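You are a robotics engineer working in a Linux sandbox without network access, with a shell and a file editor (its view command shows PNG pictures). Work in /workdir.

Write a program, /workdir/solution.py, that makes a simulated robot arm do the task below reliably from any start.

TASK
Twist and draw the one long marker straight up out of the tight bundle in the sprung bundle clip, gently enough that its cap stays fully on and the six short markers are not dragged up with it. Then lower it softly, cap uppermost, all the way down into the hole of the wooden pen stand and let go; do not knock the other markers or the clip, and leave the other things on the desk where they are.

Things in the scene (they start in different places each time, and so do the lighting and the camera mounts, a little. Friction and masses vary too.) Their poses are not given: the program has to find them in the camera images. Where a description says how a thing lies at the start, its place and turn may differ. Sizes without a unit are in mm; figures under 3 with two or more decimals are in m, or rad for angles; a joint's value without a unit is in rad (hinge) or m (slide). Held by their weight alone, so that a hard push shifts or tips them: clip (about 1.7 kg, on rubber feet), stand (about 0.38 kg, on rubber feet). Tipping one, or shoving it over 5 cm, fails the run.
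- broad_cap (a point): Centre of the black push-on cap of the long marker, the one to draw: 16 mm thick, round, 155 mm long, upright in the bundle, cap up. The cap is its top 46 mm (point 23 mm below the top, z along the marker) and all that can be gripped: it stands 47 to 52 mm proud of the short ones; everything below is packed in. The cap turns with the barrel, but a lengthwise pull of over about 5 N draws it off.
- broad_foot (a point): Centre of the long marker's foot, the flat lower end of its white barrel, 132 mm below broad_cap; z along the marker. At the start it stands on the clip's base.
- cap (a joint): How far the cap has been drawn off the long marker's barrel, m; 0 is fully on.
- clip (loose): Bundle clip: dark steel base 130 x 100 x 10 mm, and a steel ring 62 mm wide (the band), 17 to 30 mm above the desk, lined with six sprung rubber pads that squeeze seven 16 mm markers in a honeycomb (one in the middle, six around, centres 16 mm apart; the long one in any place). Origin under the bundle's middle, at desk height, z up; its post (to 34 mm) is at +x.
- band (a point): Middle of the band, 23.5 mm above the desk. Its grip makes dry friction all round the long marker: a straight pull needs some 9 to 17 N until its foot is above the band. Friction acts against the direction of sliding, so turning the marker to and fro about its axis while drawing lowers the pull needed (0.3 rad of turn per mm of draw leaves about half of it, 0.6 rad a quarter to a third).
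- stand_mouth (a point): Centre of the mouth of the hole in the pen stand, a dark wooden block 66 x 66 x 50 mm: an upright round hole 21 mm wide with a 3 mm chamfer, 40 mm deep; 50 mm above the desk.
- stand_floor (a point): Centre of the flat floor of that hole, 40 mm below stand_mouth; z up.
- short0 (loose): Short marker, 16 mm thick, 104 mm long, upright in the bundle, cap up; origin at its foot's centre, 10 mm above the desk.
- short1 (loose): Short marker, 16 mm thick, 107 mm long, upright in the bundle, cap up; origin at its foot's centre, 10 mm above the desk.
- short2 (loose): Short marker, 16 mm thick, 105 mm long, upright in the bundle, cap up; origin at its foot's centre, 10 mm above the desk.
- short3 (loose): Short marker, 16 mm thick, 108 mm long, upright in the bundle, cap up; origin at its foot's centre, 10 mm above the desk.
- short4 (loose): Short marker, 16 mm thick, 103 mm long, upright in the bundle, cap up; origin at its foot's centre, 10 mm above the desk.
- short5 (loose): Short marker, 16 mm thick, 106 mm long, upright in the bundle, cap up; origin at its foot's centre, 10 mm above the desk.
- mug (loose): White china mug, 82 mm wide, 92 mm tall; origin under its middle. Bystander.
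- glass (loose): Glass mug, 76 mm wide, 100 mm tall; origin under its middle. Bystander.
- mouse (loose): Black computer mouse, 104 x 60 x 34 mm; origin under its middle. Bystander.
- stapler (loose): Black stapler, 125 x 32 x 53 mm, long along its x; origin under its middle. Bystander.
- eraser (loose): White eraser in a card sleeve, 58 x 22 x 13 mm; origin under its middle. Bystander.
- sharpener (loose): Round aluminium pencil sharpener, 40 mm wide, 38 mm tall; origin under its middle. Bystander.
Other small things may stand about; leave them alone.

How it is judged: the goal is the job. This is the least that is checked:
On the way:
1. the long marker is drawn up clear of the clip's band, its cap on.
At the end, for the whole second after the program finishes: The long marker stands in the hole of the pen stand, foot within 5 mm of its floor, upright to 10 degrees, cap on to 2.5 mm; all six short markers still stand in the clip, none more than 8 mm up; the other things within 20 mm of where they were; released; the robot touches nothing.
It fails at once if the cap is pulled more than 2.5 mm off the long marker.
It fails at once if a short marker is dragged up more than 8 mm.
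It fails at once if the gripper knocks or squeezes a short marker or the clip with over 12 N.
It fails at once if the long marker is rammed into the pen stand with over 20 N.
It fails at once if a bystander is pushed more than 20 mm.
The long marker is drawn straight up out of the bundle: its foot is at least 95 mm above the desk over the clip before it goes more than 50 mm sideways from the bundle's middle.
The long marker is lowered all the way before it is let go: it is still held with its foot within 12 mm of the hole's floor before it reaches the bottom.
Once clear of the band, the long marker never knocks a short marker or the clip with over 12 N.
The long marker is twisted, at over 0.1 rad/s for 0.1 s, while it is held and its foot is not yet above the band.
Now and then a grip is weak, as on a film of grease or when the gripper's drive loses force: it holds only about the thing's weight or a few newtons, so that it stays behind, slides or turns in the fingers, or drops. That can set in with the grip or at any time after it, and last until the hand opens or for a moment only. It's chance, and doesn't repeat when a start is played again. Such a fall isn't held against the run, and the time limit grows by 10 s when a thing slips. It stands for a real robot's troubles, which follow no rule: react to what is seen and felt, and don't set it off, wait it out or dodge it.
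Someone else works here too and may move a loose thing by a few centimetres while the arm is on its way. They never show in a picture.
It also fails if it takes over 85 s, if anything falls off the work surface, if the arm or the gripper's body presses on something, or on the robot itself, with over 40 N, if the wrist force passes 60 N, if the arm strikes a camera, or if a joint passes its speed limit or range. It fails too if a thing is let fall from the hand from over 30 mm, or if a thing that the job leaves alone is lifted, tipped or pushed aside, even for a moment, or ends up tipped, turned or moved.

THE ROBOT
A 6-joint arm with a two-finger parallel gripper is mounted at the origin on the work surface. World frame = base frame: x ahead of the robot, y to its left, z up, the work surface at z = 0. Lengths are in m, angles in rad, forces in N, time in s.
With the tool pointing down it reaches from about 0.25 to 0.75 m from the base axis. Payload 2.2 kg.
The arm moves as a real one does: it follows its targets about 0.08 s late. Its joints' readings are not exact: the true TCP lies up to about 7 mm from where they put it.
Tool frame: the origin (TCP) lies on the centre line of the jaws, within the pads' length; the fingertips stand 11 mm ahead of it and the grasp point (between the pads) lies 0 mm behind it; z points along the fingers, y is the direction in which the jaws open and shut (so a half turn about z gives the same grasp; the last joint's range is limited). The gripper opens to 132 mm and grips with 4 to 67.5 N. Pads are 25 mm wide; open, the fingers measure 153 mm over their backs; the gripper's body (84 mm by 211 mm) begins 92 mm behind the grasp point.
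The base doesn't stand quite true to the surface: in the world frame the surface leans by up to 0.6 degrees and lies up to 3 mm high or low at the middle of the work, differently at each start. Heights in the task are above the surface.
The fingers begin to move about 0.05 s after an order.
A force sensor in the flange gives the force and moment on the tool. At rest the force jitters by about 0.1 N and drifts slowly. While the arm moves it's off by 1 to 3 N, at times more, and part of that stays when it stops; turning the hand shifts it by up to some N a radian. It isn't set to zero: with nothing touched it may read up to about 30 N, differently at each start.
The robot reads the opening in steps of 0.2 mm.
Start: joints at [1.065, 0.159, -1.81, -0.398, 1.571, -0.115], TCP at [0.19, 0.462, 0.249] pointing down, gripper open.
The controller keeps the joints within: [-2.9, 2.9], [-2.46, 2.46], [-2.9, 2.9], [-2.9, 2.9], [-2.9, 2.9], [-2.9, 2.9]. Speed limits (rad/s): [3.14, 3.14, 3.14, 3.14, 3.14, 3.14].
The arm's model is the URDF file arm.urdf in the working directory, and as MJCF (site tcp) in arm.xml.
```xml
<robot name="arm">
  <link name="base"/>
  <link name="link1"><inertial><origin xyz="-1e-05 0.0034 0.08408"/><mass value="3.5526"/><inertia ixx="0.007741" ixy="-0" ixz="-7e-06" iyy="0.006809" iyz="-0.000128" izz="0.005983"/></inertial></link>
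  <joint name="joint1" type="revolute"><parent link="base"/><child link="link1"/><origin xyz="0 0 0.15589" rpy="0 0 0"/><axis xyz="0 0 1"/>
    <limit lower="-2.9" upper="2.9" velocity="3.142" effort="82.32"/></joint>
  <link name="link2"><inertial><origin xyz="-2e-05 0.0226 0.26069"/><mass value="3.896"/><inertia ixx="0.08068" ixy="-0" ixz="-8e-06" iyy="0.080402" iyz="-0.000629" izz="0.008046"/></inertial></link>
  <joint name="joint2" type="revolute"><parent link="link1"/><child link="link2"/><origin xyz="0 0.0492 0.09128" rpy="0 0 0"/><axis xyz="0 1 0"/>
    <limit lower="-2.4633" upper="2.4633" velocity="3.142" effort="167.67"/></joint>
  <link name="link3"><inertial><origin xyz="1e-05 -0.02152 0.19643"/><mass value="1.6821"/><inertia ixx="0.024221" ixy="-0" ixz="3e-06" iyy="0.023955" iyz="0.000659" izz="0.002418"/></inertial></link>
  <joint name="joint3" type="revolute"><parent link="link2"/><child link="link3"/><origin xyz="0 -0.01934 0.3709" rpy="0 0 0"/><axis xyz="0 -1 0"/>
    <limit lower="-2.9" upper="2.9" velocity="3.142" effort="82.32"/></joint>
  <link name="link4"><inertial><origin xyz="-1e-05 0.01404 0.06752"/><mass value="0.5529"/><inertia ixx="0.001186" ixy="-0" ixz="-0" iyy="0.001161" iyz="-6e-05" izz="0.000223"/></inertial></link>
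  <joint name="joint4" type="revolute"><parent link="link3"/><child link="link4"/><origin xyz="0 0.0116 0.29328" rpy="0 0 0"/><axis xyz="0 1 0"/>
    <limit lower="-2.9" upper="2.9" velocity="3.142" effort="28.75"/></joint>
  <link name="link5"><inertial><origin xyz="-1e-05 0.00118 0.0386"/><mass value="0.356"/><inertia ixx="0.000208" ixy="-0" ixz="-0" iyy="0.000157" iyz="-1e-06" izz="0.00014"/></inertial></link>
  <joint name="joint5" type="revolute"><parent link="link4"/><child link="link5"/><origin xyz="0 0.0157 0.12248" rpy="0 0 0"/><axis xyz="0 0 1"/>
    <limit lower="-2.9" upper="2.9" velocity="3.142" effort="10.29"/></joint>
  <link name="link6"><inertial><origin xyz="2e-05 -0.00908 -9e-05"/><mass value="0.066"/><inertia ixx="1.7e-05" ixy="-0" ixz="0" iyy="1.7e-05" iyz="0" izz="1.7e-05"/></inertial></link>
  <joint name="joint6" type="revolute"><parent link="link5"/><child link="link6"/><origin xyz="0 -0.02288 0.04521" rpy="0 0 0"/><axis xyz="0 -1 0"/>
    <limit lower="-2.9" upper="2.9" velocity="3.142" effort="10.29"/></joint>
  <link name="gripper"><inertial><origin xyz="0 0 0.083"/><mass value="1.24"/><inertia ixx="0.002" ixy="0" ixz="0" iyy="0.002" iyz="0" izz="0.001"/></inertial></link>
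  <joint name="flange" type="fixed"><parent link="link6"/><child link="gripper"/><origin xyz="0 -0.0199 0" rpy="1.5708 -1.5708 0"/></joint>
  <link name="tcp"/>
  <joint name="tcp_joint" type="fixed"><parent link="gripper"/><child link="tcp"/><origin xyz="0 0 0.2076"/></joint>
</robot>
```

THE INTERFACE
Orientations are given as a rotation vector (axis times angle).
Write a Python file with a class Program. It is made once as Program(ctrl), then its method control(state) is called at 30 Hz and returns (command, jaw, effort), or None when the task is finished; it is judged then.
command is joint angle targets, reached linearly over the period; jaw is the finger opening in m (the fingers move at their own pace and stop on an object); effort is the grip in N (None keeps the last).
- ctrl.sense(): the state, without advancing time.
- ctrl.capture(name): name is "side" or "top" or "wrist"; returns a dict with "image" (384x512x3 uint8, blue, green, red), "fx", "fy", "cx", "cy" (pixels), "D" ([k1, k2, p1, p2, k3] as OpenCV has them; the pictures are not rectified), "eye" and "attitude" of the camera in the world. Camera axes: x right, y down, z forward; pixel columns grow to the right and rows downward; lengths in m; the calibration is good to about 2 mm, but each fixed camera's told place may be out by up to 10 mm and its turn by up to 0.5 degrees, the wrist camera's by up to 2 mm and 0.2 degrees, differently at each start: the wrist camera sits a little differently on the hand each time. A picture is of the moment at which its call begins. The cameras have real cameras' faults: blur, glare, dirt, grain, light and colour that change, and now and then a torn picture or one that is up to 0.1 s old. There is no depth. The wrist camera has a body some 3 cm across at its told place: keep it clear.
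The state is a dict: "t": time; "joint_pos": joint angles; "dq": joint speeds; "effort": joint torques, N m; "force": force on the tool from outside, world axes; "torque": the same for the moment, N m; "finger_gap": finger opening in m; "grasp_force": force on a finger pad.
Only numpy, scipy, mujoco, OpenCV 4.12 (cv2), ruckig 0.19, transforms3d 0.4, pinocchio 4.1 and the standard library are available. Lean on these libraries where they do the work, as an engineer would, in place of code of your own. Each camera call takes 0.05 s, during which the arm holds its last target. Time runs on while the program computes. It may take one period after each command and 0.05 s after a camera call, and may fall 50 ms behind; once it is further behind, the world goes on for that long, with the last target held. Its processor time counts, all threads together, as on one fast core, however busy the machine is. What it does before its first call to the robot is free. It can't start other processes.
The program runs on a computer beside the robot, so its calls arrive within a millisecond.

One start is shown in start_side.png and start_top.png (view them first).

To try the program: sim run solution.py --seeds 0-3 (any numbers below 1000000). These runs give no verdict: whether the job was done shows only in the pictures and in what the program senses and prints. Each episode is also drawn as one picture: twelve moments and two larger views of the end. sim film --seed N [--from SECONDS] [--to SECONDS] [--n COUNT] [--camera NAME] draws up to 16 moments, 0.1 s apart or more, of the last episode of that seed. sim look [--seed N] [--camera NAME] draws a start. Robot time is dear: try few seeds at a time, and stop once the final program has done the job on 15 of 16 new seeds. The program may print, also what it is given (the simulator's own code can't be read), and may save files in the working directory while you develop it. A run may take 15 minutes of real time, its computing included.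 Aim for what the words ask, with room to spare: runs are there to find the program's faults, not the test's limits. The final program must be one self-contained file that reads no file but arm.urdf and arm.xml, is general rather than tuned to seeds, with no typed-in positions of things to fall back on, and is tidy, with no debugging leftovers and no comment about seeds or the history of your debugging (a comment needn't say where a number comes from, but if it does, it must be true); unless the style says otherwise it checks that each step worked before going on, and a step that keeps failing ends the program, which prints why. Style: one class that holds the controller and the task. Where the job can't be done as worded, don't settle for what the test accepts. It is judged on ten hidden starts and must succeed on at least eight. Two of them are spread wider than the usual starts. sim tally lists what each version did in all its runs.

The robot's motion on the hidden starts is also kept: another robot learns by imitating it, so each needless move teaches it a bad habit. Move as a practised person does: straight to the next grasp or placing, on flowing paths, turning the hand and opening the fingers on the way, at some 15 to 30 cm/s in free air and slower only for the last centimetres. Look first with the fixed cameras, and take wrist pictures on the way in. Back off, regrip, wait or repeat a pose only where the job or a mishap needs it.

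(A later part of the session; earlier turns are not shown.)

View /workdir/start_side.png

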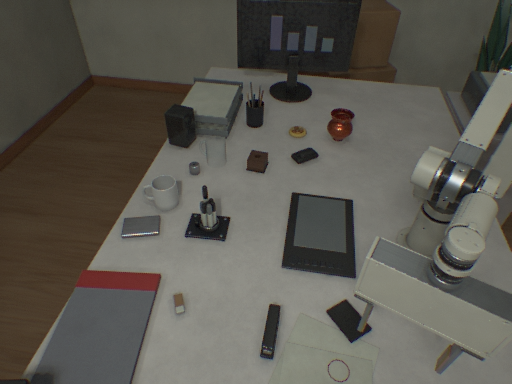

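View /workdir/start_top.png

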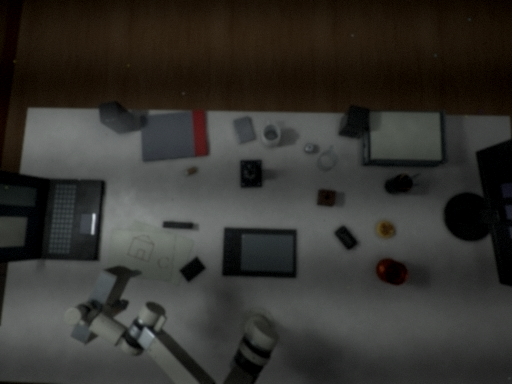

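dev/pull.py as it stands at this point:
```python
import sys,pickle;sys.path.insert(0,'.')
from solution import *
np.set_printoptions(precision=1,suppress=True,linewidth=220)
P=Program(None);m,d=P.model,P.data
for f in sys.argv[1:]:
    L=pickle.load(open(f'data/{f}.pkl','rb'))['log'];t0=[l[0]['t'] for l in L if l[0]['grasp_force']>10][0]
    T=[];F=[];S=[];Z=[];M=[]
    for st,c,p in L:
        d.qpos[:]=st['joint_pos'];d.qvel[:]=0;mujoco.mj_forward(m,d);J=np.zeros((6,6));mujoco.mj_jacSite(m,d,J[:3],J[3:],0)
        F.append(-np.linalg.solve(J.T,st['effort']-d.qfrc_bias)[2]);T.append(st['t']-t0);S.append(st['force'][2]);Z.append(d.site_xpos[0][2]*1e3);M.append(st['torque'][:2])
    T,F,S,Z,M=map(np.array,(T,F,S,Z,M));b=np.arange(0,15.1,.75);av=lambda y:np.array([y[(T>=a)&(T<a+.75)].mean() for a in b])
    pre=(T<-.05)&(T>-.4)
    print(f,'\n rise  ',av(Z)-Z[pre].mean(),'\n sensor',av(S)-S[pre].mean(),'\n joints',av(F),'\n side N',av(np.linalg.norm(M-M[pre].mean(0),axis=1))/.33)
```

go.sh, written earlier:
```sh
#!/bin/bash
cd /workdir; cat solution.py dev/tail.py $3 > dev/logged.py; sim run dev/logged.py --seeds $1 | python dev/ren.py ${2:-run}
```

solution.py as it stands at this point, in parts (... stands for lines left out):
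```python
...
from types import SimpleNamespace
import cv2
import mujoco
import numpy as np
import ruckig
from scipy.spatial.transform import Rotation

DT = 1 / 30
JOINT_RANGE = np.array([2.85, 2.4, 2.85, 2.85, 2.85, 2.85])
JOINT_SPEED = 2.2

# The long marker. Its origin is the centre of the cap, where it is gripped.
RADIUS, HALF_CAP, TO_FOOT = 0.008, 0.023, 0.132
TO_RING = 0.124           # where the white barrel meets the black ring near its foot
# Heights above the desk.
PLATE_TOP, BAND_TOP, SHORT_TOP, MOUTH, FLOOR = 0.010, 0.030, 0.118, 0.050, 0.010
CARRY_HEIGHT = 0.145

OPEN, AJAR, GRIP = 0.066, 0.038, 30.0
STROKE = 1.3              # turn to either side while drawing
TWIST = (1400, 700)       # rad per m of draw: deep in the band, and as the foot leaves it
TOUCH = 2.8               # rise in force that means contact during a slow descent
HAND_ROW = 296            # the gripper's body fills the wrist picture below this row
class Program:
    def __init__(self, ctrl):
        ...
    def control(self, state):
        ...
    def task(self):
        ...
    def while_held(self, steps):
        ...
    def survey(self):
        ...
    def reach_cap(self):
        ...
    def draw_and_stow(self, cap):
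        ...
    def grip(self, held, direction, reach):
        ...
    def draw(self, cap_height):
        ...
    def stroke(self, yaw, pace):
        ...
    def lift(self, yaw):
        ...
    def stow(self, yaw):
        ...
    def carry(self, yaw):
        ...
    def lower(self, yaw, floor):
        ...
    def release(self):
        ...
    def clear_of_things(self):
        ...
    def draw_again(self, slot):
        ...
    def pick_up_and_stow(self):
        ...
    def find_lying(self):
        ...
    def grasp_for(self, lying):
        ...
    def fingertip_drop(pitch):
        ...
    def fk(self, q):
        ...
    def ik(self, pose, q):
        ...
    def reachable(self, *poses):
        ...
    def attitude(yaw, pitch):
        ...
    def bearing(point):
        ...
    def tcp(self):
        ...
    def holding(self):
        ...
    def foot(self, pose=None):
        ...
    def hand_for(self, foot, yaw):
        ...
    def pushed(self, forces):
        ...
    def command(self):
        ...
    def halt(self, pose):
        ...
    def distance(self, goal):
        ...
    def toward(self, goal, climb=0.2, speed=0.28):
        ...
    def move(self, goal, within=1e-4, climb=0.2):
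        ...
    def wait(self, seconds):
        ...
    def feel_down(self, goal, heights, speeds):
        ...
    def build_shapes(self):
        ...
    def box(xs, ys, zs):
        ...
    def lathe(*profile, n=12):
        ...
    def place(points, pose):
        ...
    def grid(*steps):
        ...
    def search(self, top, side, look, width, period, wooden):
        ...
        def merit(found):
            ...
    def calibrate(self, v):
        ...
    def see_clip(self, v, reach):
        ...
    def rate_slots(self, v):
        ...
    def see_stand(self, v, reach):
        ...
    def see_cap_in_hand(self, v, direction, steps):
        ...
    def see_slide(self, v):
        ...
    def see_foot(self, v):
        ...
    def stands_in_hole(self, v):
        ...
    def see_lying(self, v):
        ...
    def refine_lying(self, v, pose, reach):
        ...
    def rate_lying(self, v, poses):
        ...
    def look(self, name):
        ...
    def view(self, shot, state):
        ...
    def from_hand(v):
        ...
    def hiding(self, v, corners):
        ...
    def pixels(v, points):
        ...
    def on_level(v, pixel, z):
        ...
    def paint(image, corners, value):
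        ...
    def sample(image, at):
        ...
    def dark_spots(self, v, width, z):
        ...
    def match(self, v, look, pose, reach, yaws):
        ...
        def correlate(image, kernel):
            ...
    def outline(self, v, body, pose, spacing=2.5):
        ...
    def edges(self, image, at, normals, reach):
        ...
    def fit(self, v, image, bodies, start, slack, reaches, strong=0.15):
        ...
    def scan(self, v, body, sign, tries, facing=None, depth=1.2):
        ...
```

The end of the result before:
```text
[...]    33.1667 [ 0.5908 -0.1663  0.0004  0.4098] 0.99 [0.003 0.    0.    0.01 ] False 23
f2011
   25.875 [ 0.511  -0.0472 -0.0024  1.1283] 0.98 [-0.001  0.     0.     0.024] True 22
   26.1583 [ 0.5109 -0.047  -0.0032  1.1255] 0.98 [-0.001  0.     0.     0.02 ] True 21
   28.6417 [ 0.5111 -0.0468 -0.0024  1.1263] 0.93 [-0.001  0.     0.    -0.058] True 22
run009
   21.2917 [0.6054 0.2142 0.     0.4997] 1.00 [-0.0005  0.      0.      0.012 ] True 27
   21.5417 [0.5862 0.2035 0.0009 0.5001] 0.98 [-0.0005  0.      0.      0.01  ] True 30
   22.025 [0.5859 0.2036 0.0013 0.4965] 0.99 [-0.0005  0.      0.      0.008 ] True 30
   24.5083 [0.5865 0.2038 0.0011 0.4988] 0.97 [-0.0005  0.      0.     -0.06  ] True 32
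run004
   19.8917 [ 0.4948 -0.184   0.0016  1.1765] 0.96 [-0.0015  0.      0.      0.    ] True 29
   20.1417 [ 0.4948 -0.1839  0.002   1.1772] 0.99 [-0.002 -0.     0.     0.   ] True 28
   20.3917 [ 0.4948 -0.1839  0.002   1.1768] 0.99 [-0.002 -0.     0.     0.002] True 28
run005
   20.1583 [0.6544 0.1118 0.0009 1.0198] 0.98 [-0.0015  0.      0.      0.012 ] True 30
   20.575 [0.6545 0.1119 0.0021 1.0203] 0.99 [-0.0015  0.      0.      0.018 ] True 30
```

```bash
cd /workdir; sed -i 's/TO_RING = 0.124 /TO_RING = 0.1255/' solution.py; (cat dev/fault.py; echo "COND = lambda s, f: True; FAULT = lambda r: (r[0], 0, 4)") > dev/f1.py
dev/go.sh 17 f1 dev/f1.py| grep -v ' clip \| slot'; dev/go.sh 12,15,16 f3 dev/f3.py | grep -v ' slide\| clip \| slot'
```

```text
seed 17: ran (31.63 s, 0.33 s of it while the program computed)
  peaks (forces smoothed over 0.04 s; joint_speed as a share of its limit): {'wrist_N': 7.14, 'joint_speed': 0.86}
  printed:
    0.00 search [ 0.6065  0.1826  0.     -0.2   ] 0.91 [-0.0013 -0.0008  0.0005]
    0.00 search [ 0.5466 -0.2437  0.      0.1927] 1.14 [-0.0013 -0.0008  0.0005]
    4.27 scan 60 [-0.0012  0.0004  0.      0.    ] 0.79
    4.27 FAULT
    4.98   slide [-0.0002  0.0004  0.      0.    ] 0.87
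    6.20   slide [0.0023 0.0004 0.     0.    ] 0.68
    The marker slips in the fingers; gripping it again.
    7.25 scan 60 [ 0.0008 -0.0014  0.      0.    ] 0.65
    8.47   slide [ 0.0008 -0.0014  0.      0.    ] 0.80
    9.68   slide [ 0.0008 -0.0014  0.      0.    ] 0.67
    10.90   slide [ 0.0008 -0.0014  0.      0.    ] 0.78
    12.12   slide [ 0.0008 -0.0014  0.      0.    ] 0.67
    13.33   slide [ 0.0008 -0.0014  0.      0.    ] 0.80
    14.55   slide [ 0.0008 -0.0014  0.      0.    ] 0.68
    15.77   slide [ 0.0008 -0.0014  0.      0.    ] 0.81
    16.98   slide [ 0.0008 -0.0014  0.      0.    ] 0.67
    18.20   slide [ 0.0008 -0.0014  0.      0.    ] 0.79
    19.42   slide [ 0.0008 -0.0014  0.      0.    ] 0.65
    20.63   slide [ 0.0003 -0.0014  0.      0.    ] 0.79
    21.85   slide [ 0.0013 -0.0014  0.      0.    ] 0.68
    23.07   slide [ 0.0008 -0.0014  0.      0.    ] 0.78
    23.68   slide [ 0.0008 -0.0014  0.      0.    ] 0.71
    25.37   slide [ 0.0013 -0.0014  0.      0.    ] 0.54
    25.37 stand [ 0.5469 -0.2489 -0.0002  0.1233] 0.99
    25.68   slide [ 0.0008 -0.0014  0.      0.    ] 0.60
    25.68 stand [ 0.5469 -0.2482  0.0005  0.1228] 0.99
    26.17   slide [ 0.0008 -0.0014  0.      0.    ] 0.60
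    26.17 stand [ 0.5472 -0.2475  0.0015  0.1301] 0.99
    26.17 scan 150 [ 0.0008 -0.0014  0.      0.004 ] 0.65
    26.45   slide [ 0.0008 -0.0014  0.      0.004 ] 0.62
    26.45 stand [ 0.5472 -0.2473  0.0016  0.1292] 1.00
    26.45 scan 150 [ 0.0008 -0.0014  0.      0.004 ] 0.81
    29.37 DOWN [ 0.0007 -0.0005  0.0065] above goal 0.0035
    29.37   slide [ 0.0008 -0.0014  0.      0.004 ] 0.71
    29.37 stand [ 0.5474 -0.2472  0.002   0.13  ] 0.99
    The marker stands in the pen stand.
    TAG 3984603
seed 17 drawn, picture: /workdir/pics/film_51_17.png
1 run
seed 12: ran (35.94 s, 0.56 s of it while the program computed)
  peaks (forces smoothed over 0.04 s; joint_speed as a share of its limit): {'wrist_N': 11.6, 'joint_speed': 0.86}
  printed:
    0.00 search [ 0.6502 -0.2596  0.      2.7489] 0.90 [-0.0007 -0.0011  0.0008]
    0.00 search [0.5703 0.1155 0.     1.0381] 1.05 [-0.0007 -0.0011  0.0008]
    5.41 scan 60 [-0.0014  0.0004  0.      0.    ] 0.80
    19.86 FAULT
    The marker is not in the fingers.
    21.79 lying [0.5978 0.0297 0.0115 4.8262] 3.93919
    22.20 lying [0.5977 0.0298 0.0115 4.8194] 3.998235
    22.20 grasp [0.5977 0.0298 0.0115 4.8194] [ 0.6001  0.0069  0.02   -1.4638 -0.7   ]
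    24.61 grasp [0.5977 0.0298 0.0115 4.8194] [ 0.6001  0.0069  0.02   -1.4638 -0.7   ]
    27.36 DOWN [0.5993 0.0067 0.0198] above goal 0.0079
    27.73 scan 120 [-0.005  -0.0206  0.      0.8708] 0.71
    30.14 stand [ 0.5716  0.11   -0.002   1.0899] 0.94
    30.62 stand [ 0.5722  0.1108 -0.0003  1.102 ] 0.96
    31.07 stand [ 0.5722  0.1088 -0.0003  1.1096] 1.00
    31.07 scan 150 [-0.005  -0.0206  0.      0.8808] 0.30
    31.32 stand [0.5721 0.1079 0.0017 1.1083] 0.99
    31.32 scan 150 [-0.005  -0.0206  0.      0.8788] 0.49
    33.61 DOWN [0.0007 0.0002 0.0116] above goal 0.0086
    33.61 stand [0.5723 0.1076 0.0028 1.1115] 0.93
    The marker stands in the pen stand.
    TAG 3833522
seed 15: ran (36.98 s, 0.48 s of it while the program computed)
  peaks (forces smoothed over 0.04 s; joint_speed as a share of its limit): {'wrist_N': 11.53, 'joint_speed': 0.87}
  printed:
    0.00 search [0.5471 0.1463 0.     2.6489] 0.92 [-0.0004  0.0006  0.001 ]
    0.00 search [ 0.4916 -0.2437  0.      1.3381] 1.09 [-0.0004  0.0006  0.001 ]
    3.93 scan 60 [-0.0006  0.0006  0.      0.    ] 0.66
    19.67 FAULT
    The marker is not in the fingers.
    21.63 lying [ 0.5071 -0.1883  0.0084  1.4957] 3.955825
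    22.01 lying [ 0.507  -0.188   0.0084  1.4964] 4.000818
    22.01 grasp [ 0.507  -0.188   0.0084  1.4964] [ 0.5087 -0.1651  0.0169  1.4964 -0.7   ]
    24.55 grasp [ 0.507  -0.188   0.0084  1.4964] [ 0.5087 -0.1651  0.0169  1.4964 -0.7   ]
    27.57 DOWN [ 0.5089 -0.1651  0.0142] above goal 0.0055
    27.93 scan 120 [-0.009  -0.0254  0.      0.8708] 0.37
    30.28 stand [ 0.4959 -0.2584 -0.0016  1.3818] 0.97
    30.90 stand [ 0.4955 -0.258  -0.0025  1.3814] 0.99
    31.28 stand [ 0.4956 -0.2571 -0.004   1.3808] 1.00
    31.28 scan 150 [-0.0093 -0.0258  0.      1.0188] 0.52
    31.77 stand [ 0.4961 -0.2569 -0.0021  1.3785] 0.99
    31.77 scan 150 [-0.0091 -0.0253  0.      0.8768] 0.45
    32.22 stand [ 0.4961 -0.2559 -0.0022  1.3797] 0.99
    32.22 scan 150 [-0.0094 -0.0257  0.      0.8788] 0.72
    32.30 stand [ 0.4961 -0.2565 -0.002   1.3774] 1.00
    32.30 scan 150 [-0.0094 -0.0257  0.      0.8788] 0.77
    34.58 DOWN [ 0.0004 -0.0003  0.0106] above goal 0.0077
    34.58 stand [ 0.4964 -0.2569 -0.0018  1.3768] 0.99
    The marker stands in the pen stand.
    TAG 4006212
seed 16: ran (35.36 s, 0.44 s of it while the program computed)
  peaks (forces smoothed over 0.04 s; joint_speed as a share of its limit): {'wrist_N': 13.25, 'joint_speed': 0.86}; upsets: ['stand was moved 20 mm at 20.8 s']
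  printed:
    0.00 search [ 0.4642 -0.3186  0.     -0.2   ] 0.91 [ 0.001  -0.001   0.0004]
    0.00 search [0.5393 0.0608 0.     0.4927] 1.10 [ 0.001  -0.001   0.0004]
    5.63 scan 60 [-0.0041  0.0014  0.      0.    ] 0.60
    17.65 FAULT
    The marker is not in the fingers.
    19.62 lying [0.5237 0.0018 0.0111 4.5659] 3.7786667
    20.00 lying [0.5242 0.0026 0.0111 4.5639] 3.7514064
    20.00 grasp [0.5242 0.0026 0.0111 4.5639] [ 0.5208 -0.0201  0.0196 -1.7193 -0.7   ]
    22.41 grasp [0.5242 0.0026 0.0111 4.5639] [ 0.5208 -0.0201  0.0196 -1.7193 -0.7   ]
    25.12 DOWN [ 0.5209 -0.0202  0.0207] above goal 0.0092
    25.49 scan 120 [-0.0066 -0.0225  0.      0.8708] 0.63
    27.84 stand [ 0.5605  0.0691 -0.0036  0.4003] 0.97
    28.43 stand [ 0.5611  0.0693 -0.0001  0.4079] 0.93
    28.84 stand [0.5604 0.0659 0.0016 0.4078] 1.00
    28.84 scan 150 [-0.0066 -0.0225  0.      0.8808] 0.40
    29.09 stand [0.5602 0.0656 0.0031 0.4075] 0.99
    29.09 scan 150 [-0.0066 -0.0225  0.      0.8808] 0.55
    29.31 stand [0.5601 0.0653 0.004  0.4064] 1.00
    29.31 scan 150 [-0.0066 -0.0225  0.      0.8788] 0.53
    30.02 DOWN [0.0022 0.0002 0.0499] above goal 0.0472
    30.02 stand [0.5601 0.0653 0.0041 0.4058] 0.99
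    The marker did not reach the floor of the hole; lining it up again.
    30.38 stand [0.5601 0.0657 0.004  0.409 ] 1.00
    30.46 stand [0.5602 0.0657 0.0039 0.4089] 1.00
    30.54 stand [0.5602 0.0654 0.004  0.4051] 0.98
    30.54 scan 150 [-0.0066 -0.0225  0.      0.8788] 0.57
    30.66 stand [0.56   0.0651 0.0042 0.4063] 1.00
    30.66 scan 150 [-0.0066 -0.0225  0.      0.8788] 0.59
    32.94 DOWN [0.0005 0.0002 0.0106] above goal 0.0076
    32.94 stand [0.56   0.0655 0.0042 0.4059] 0.94
    The marker stands in the pen stand.
    TAG 4263823
seed 12 drawn, picture: /workdir/pics/film_54_12.png
seed 15 drawn, picture: /workdir/pics/film_54_15.png
seed 16 drawn, picture: /workdir/pics/film_54_16.png
3 run
```

```bash
cd /workdir; python dev/plot.py f3016 0 19; python dev/pull.py f3016 f3015 f3012
```

View /workdir/pics/plot.png

View /workdir/pics/shots.png

```text
f3016 
 rise   [  2.6   3.3   4.6   5.6   6.8   8.    8.9  10.2  11.5  12.7  14.2  15.7  17.5  19.7  51.3 134.  137.8 135.1 155.9 158.9  77.1] 
 sensor [-2.5 -2.3 -2.8 -2.4 -2.6 -2.6 -2.5 -2.8 -2.7 -2.8 -3.  -2.9 -2.3 -1.9 -1.5 -0.2  0.   0.2 -0.4  0.6 -1. ] 
 joints [-34.6 -34.7 -34.1 -33.6 -33.8 -33.6 -34.  -34.3 -34.1 -33.7 -33.8 -34.  -33.7 -33.  -41.6  -0.2  12.1  -4.4 -24.1  22.3  19. ] 
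 side N [1.1 1.1 1.4 0.8 1.3 0.9 0.8 1.2 0.7 1.  1.  0.6 1.1 0.6 1.1 0.3 0.2 0.2 0.3 0.4 1.5]
f3015 
 rise   [  0.1   0.    0.3   1.9   3.6   4.4   5.7   6.6   7.7   8.9  10.   10.9  12.2  13.6  14.9  16.7  18.4  20.3  22.6  62.6 137. ] 
 sensor [ 0.3  1.3 -3.  -2.9 -3.8 -2.6 -3.  -3.6 -2.4 -3.2 -2.8 -2.4 -3.6 -3.  -2.2 -2.4 -2.2 -0.9 -1.1 -2.1 -0.7] 
 joints [  9.9 -16.6 -33.9 -34.5 -35.7 -35.5 -34.4 -35.4 -33.8 -34.1 -33.8 -34.2 -34.4 -33.4 -34.  -33.9 -32.9 -31.4 -31.3 -41.    6.8] 
 side N [1.5 1.6 3.4 2.2 2.5 1.8 1.3 1.8 1.  1.2 1.1 0.6 1.2 0.7 0.6 0.8 0.6 0.5 0.7 0.6 0.2]
f3012 
 rise   [  0.    0.    0.5   2.4   3.7   4.6   5.6   6.7   7.9   9.   10.1  11.3  12.4  14.   15.2  17.3  18.9  32.9 124.6 138.7 136. ] 
 sensor [-0.3 -0.2 -2.  -2.1 -2.8 -1.6 -2.2 -2.6 -1.5 -2.2 -2.5 -1.5 -2.6 -2.6 -1.7 -2.2 -2.  -2.2 -0.5 -0.1 -0.3] 
 joints [  4.7 -12.9 -25.8 -26.9 -28.  -26.9 -27.8 -28.  -27.6 -28.  -27.9 -27.6 -28.2 -27.1 -27.3 -26.9 -27.3 -33.2   4.   16.3  13.3] 
 side N [1.4 1.7 1.9 1.5 2.4 0.9 0.9 2.  0.8 0.8 1.5 0.9 0.9 0.9 0.8 0.8 0.8 1.4 0.3 0.1 0.2]
```

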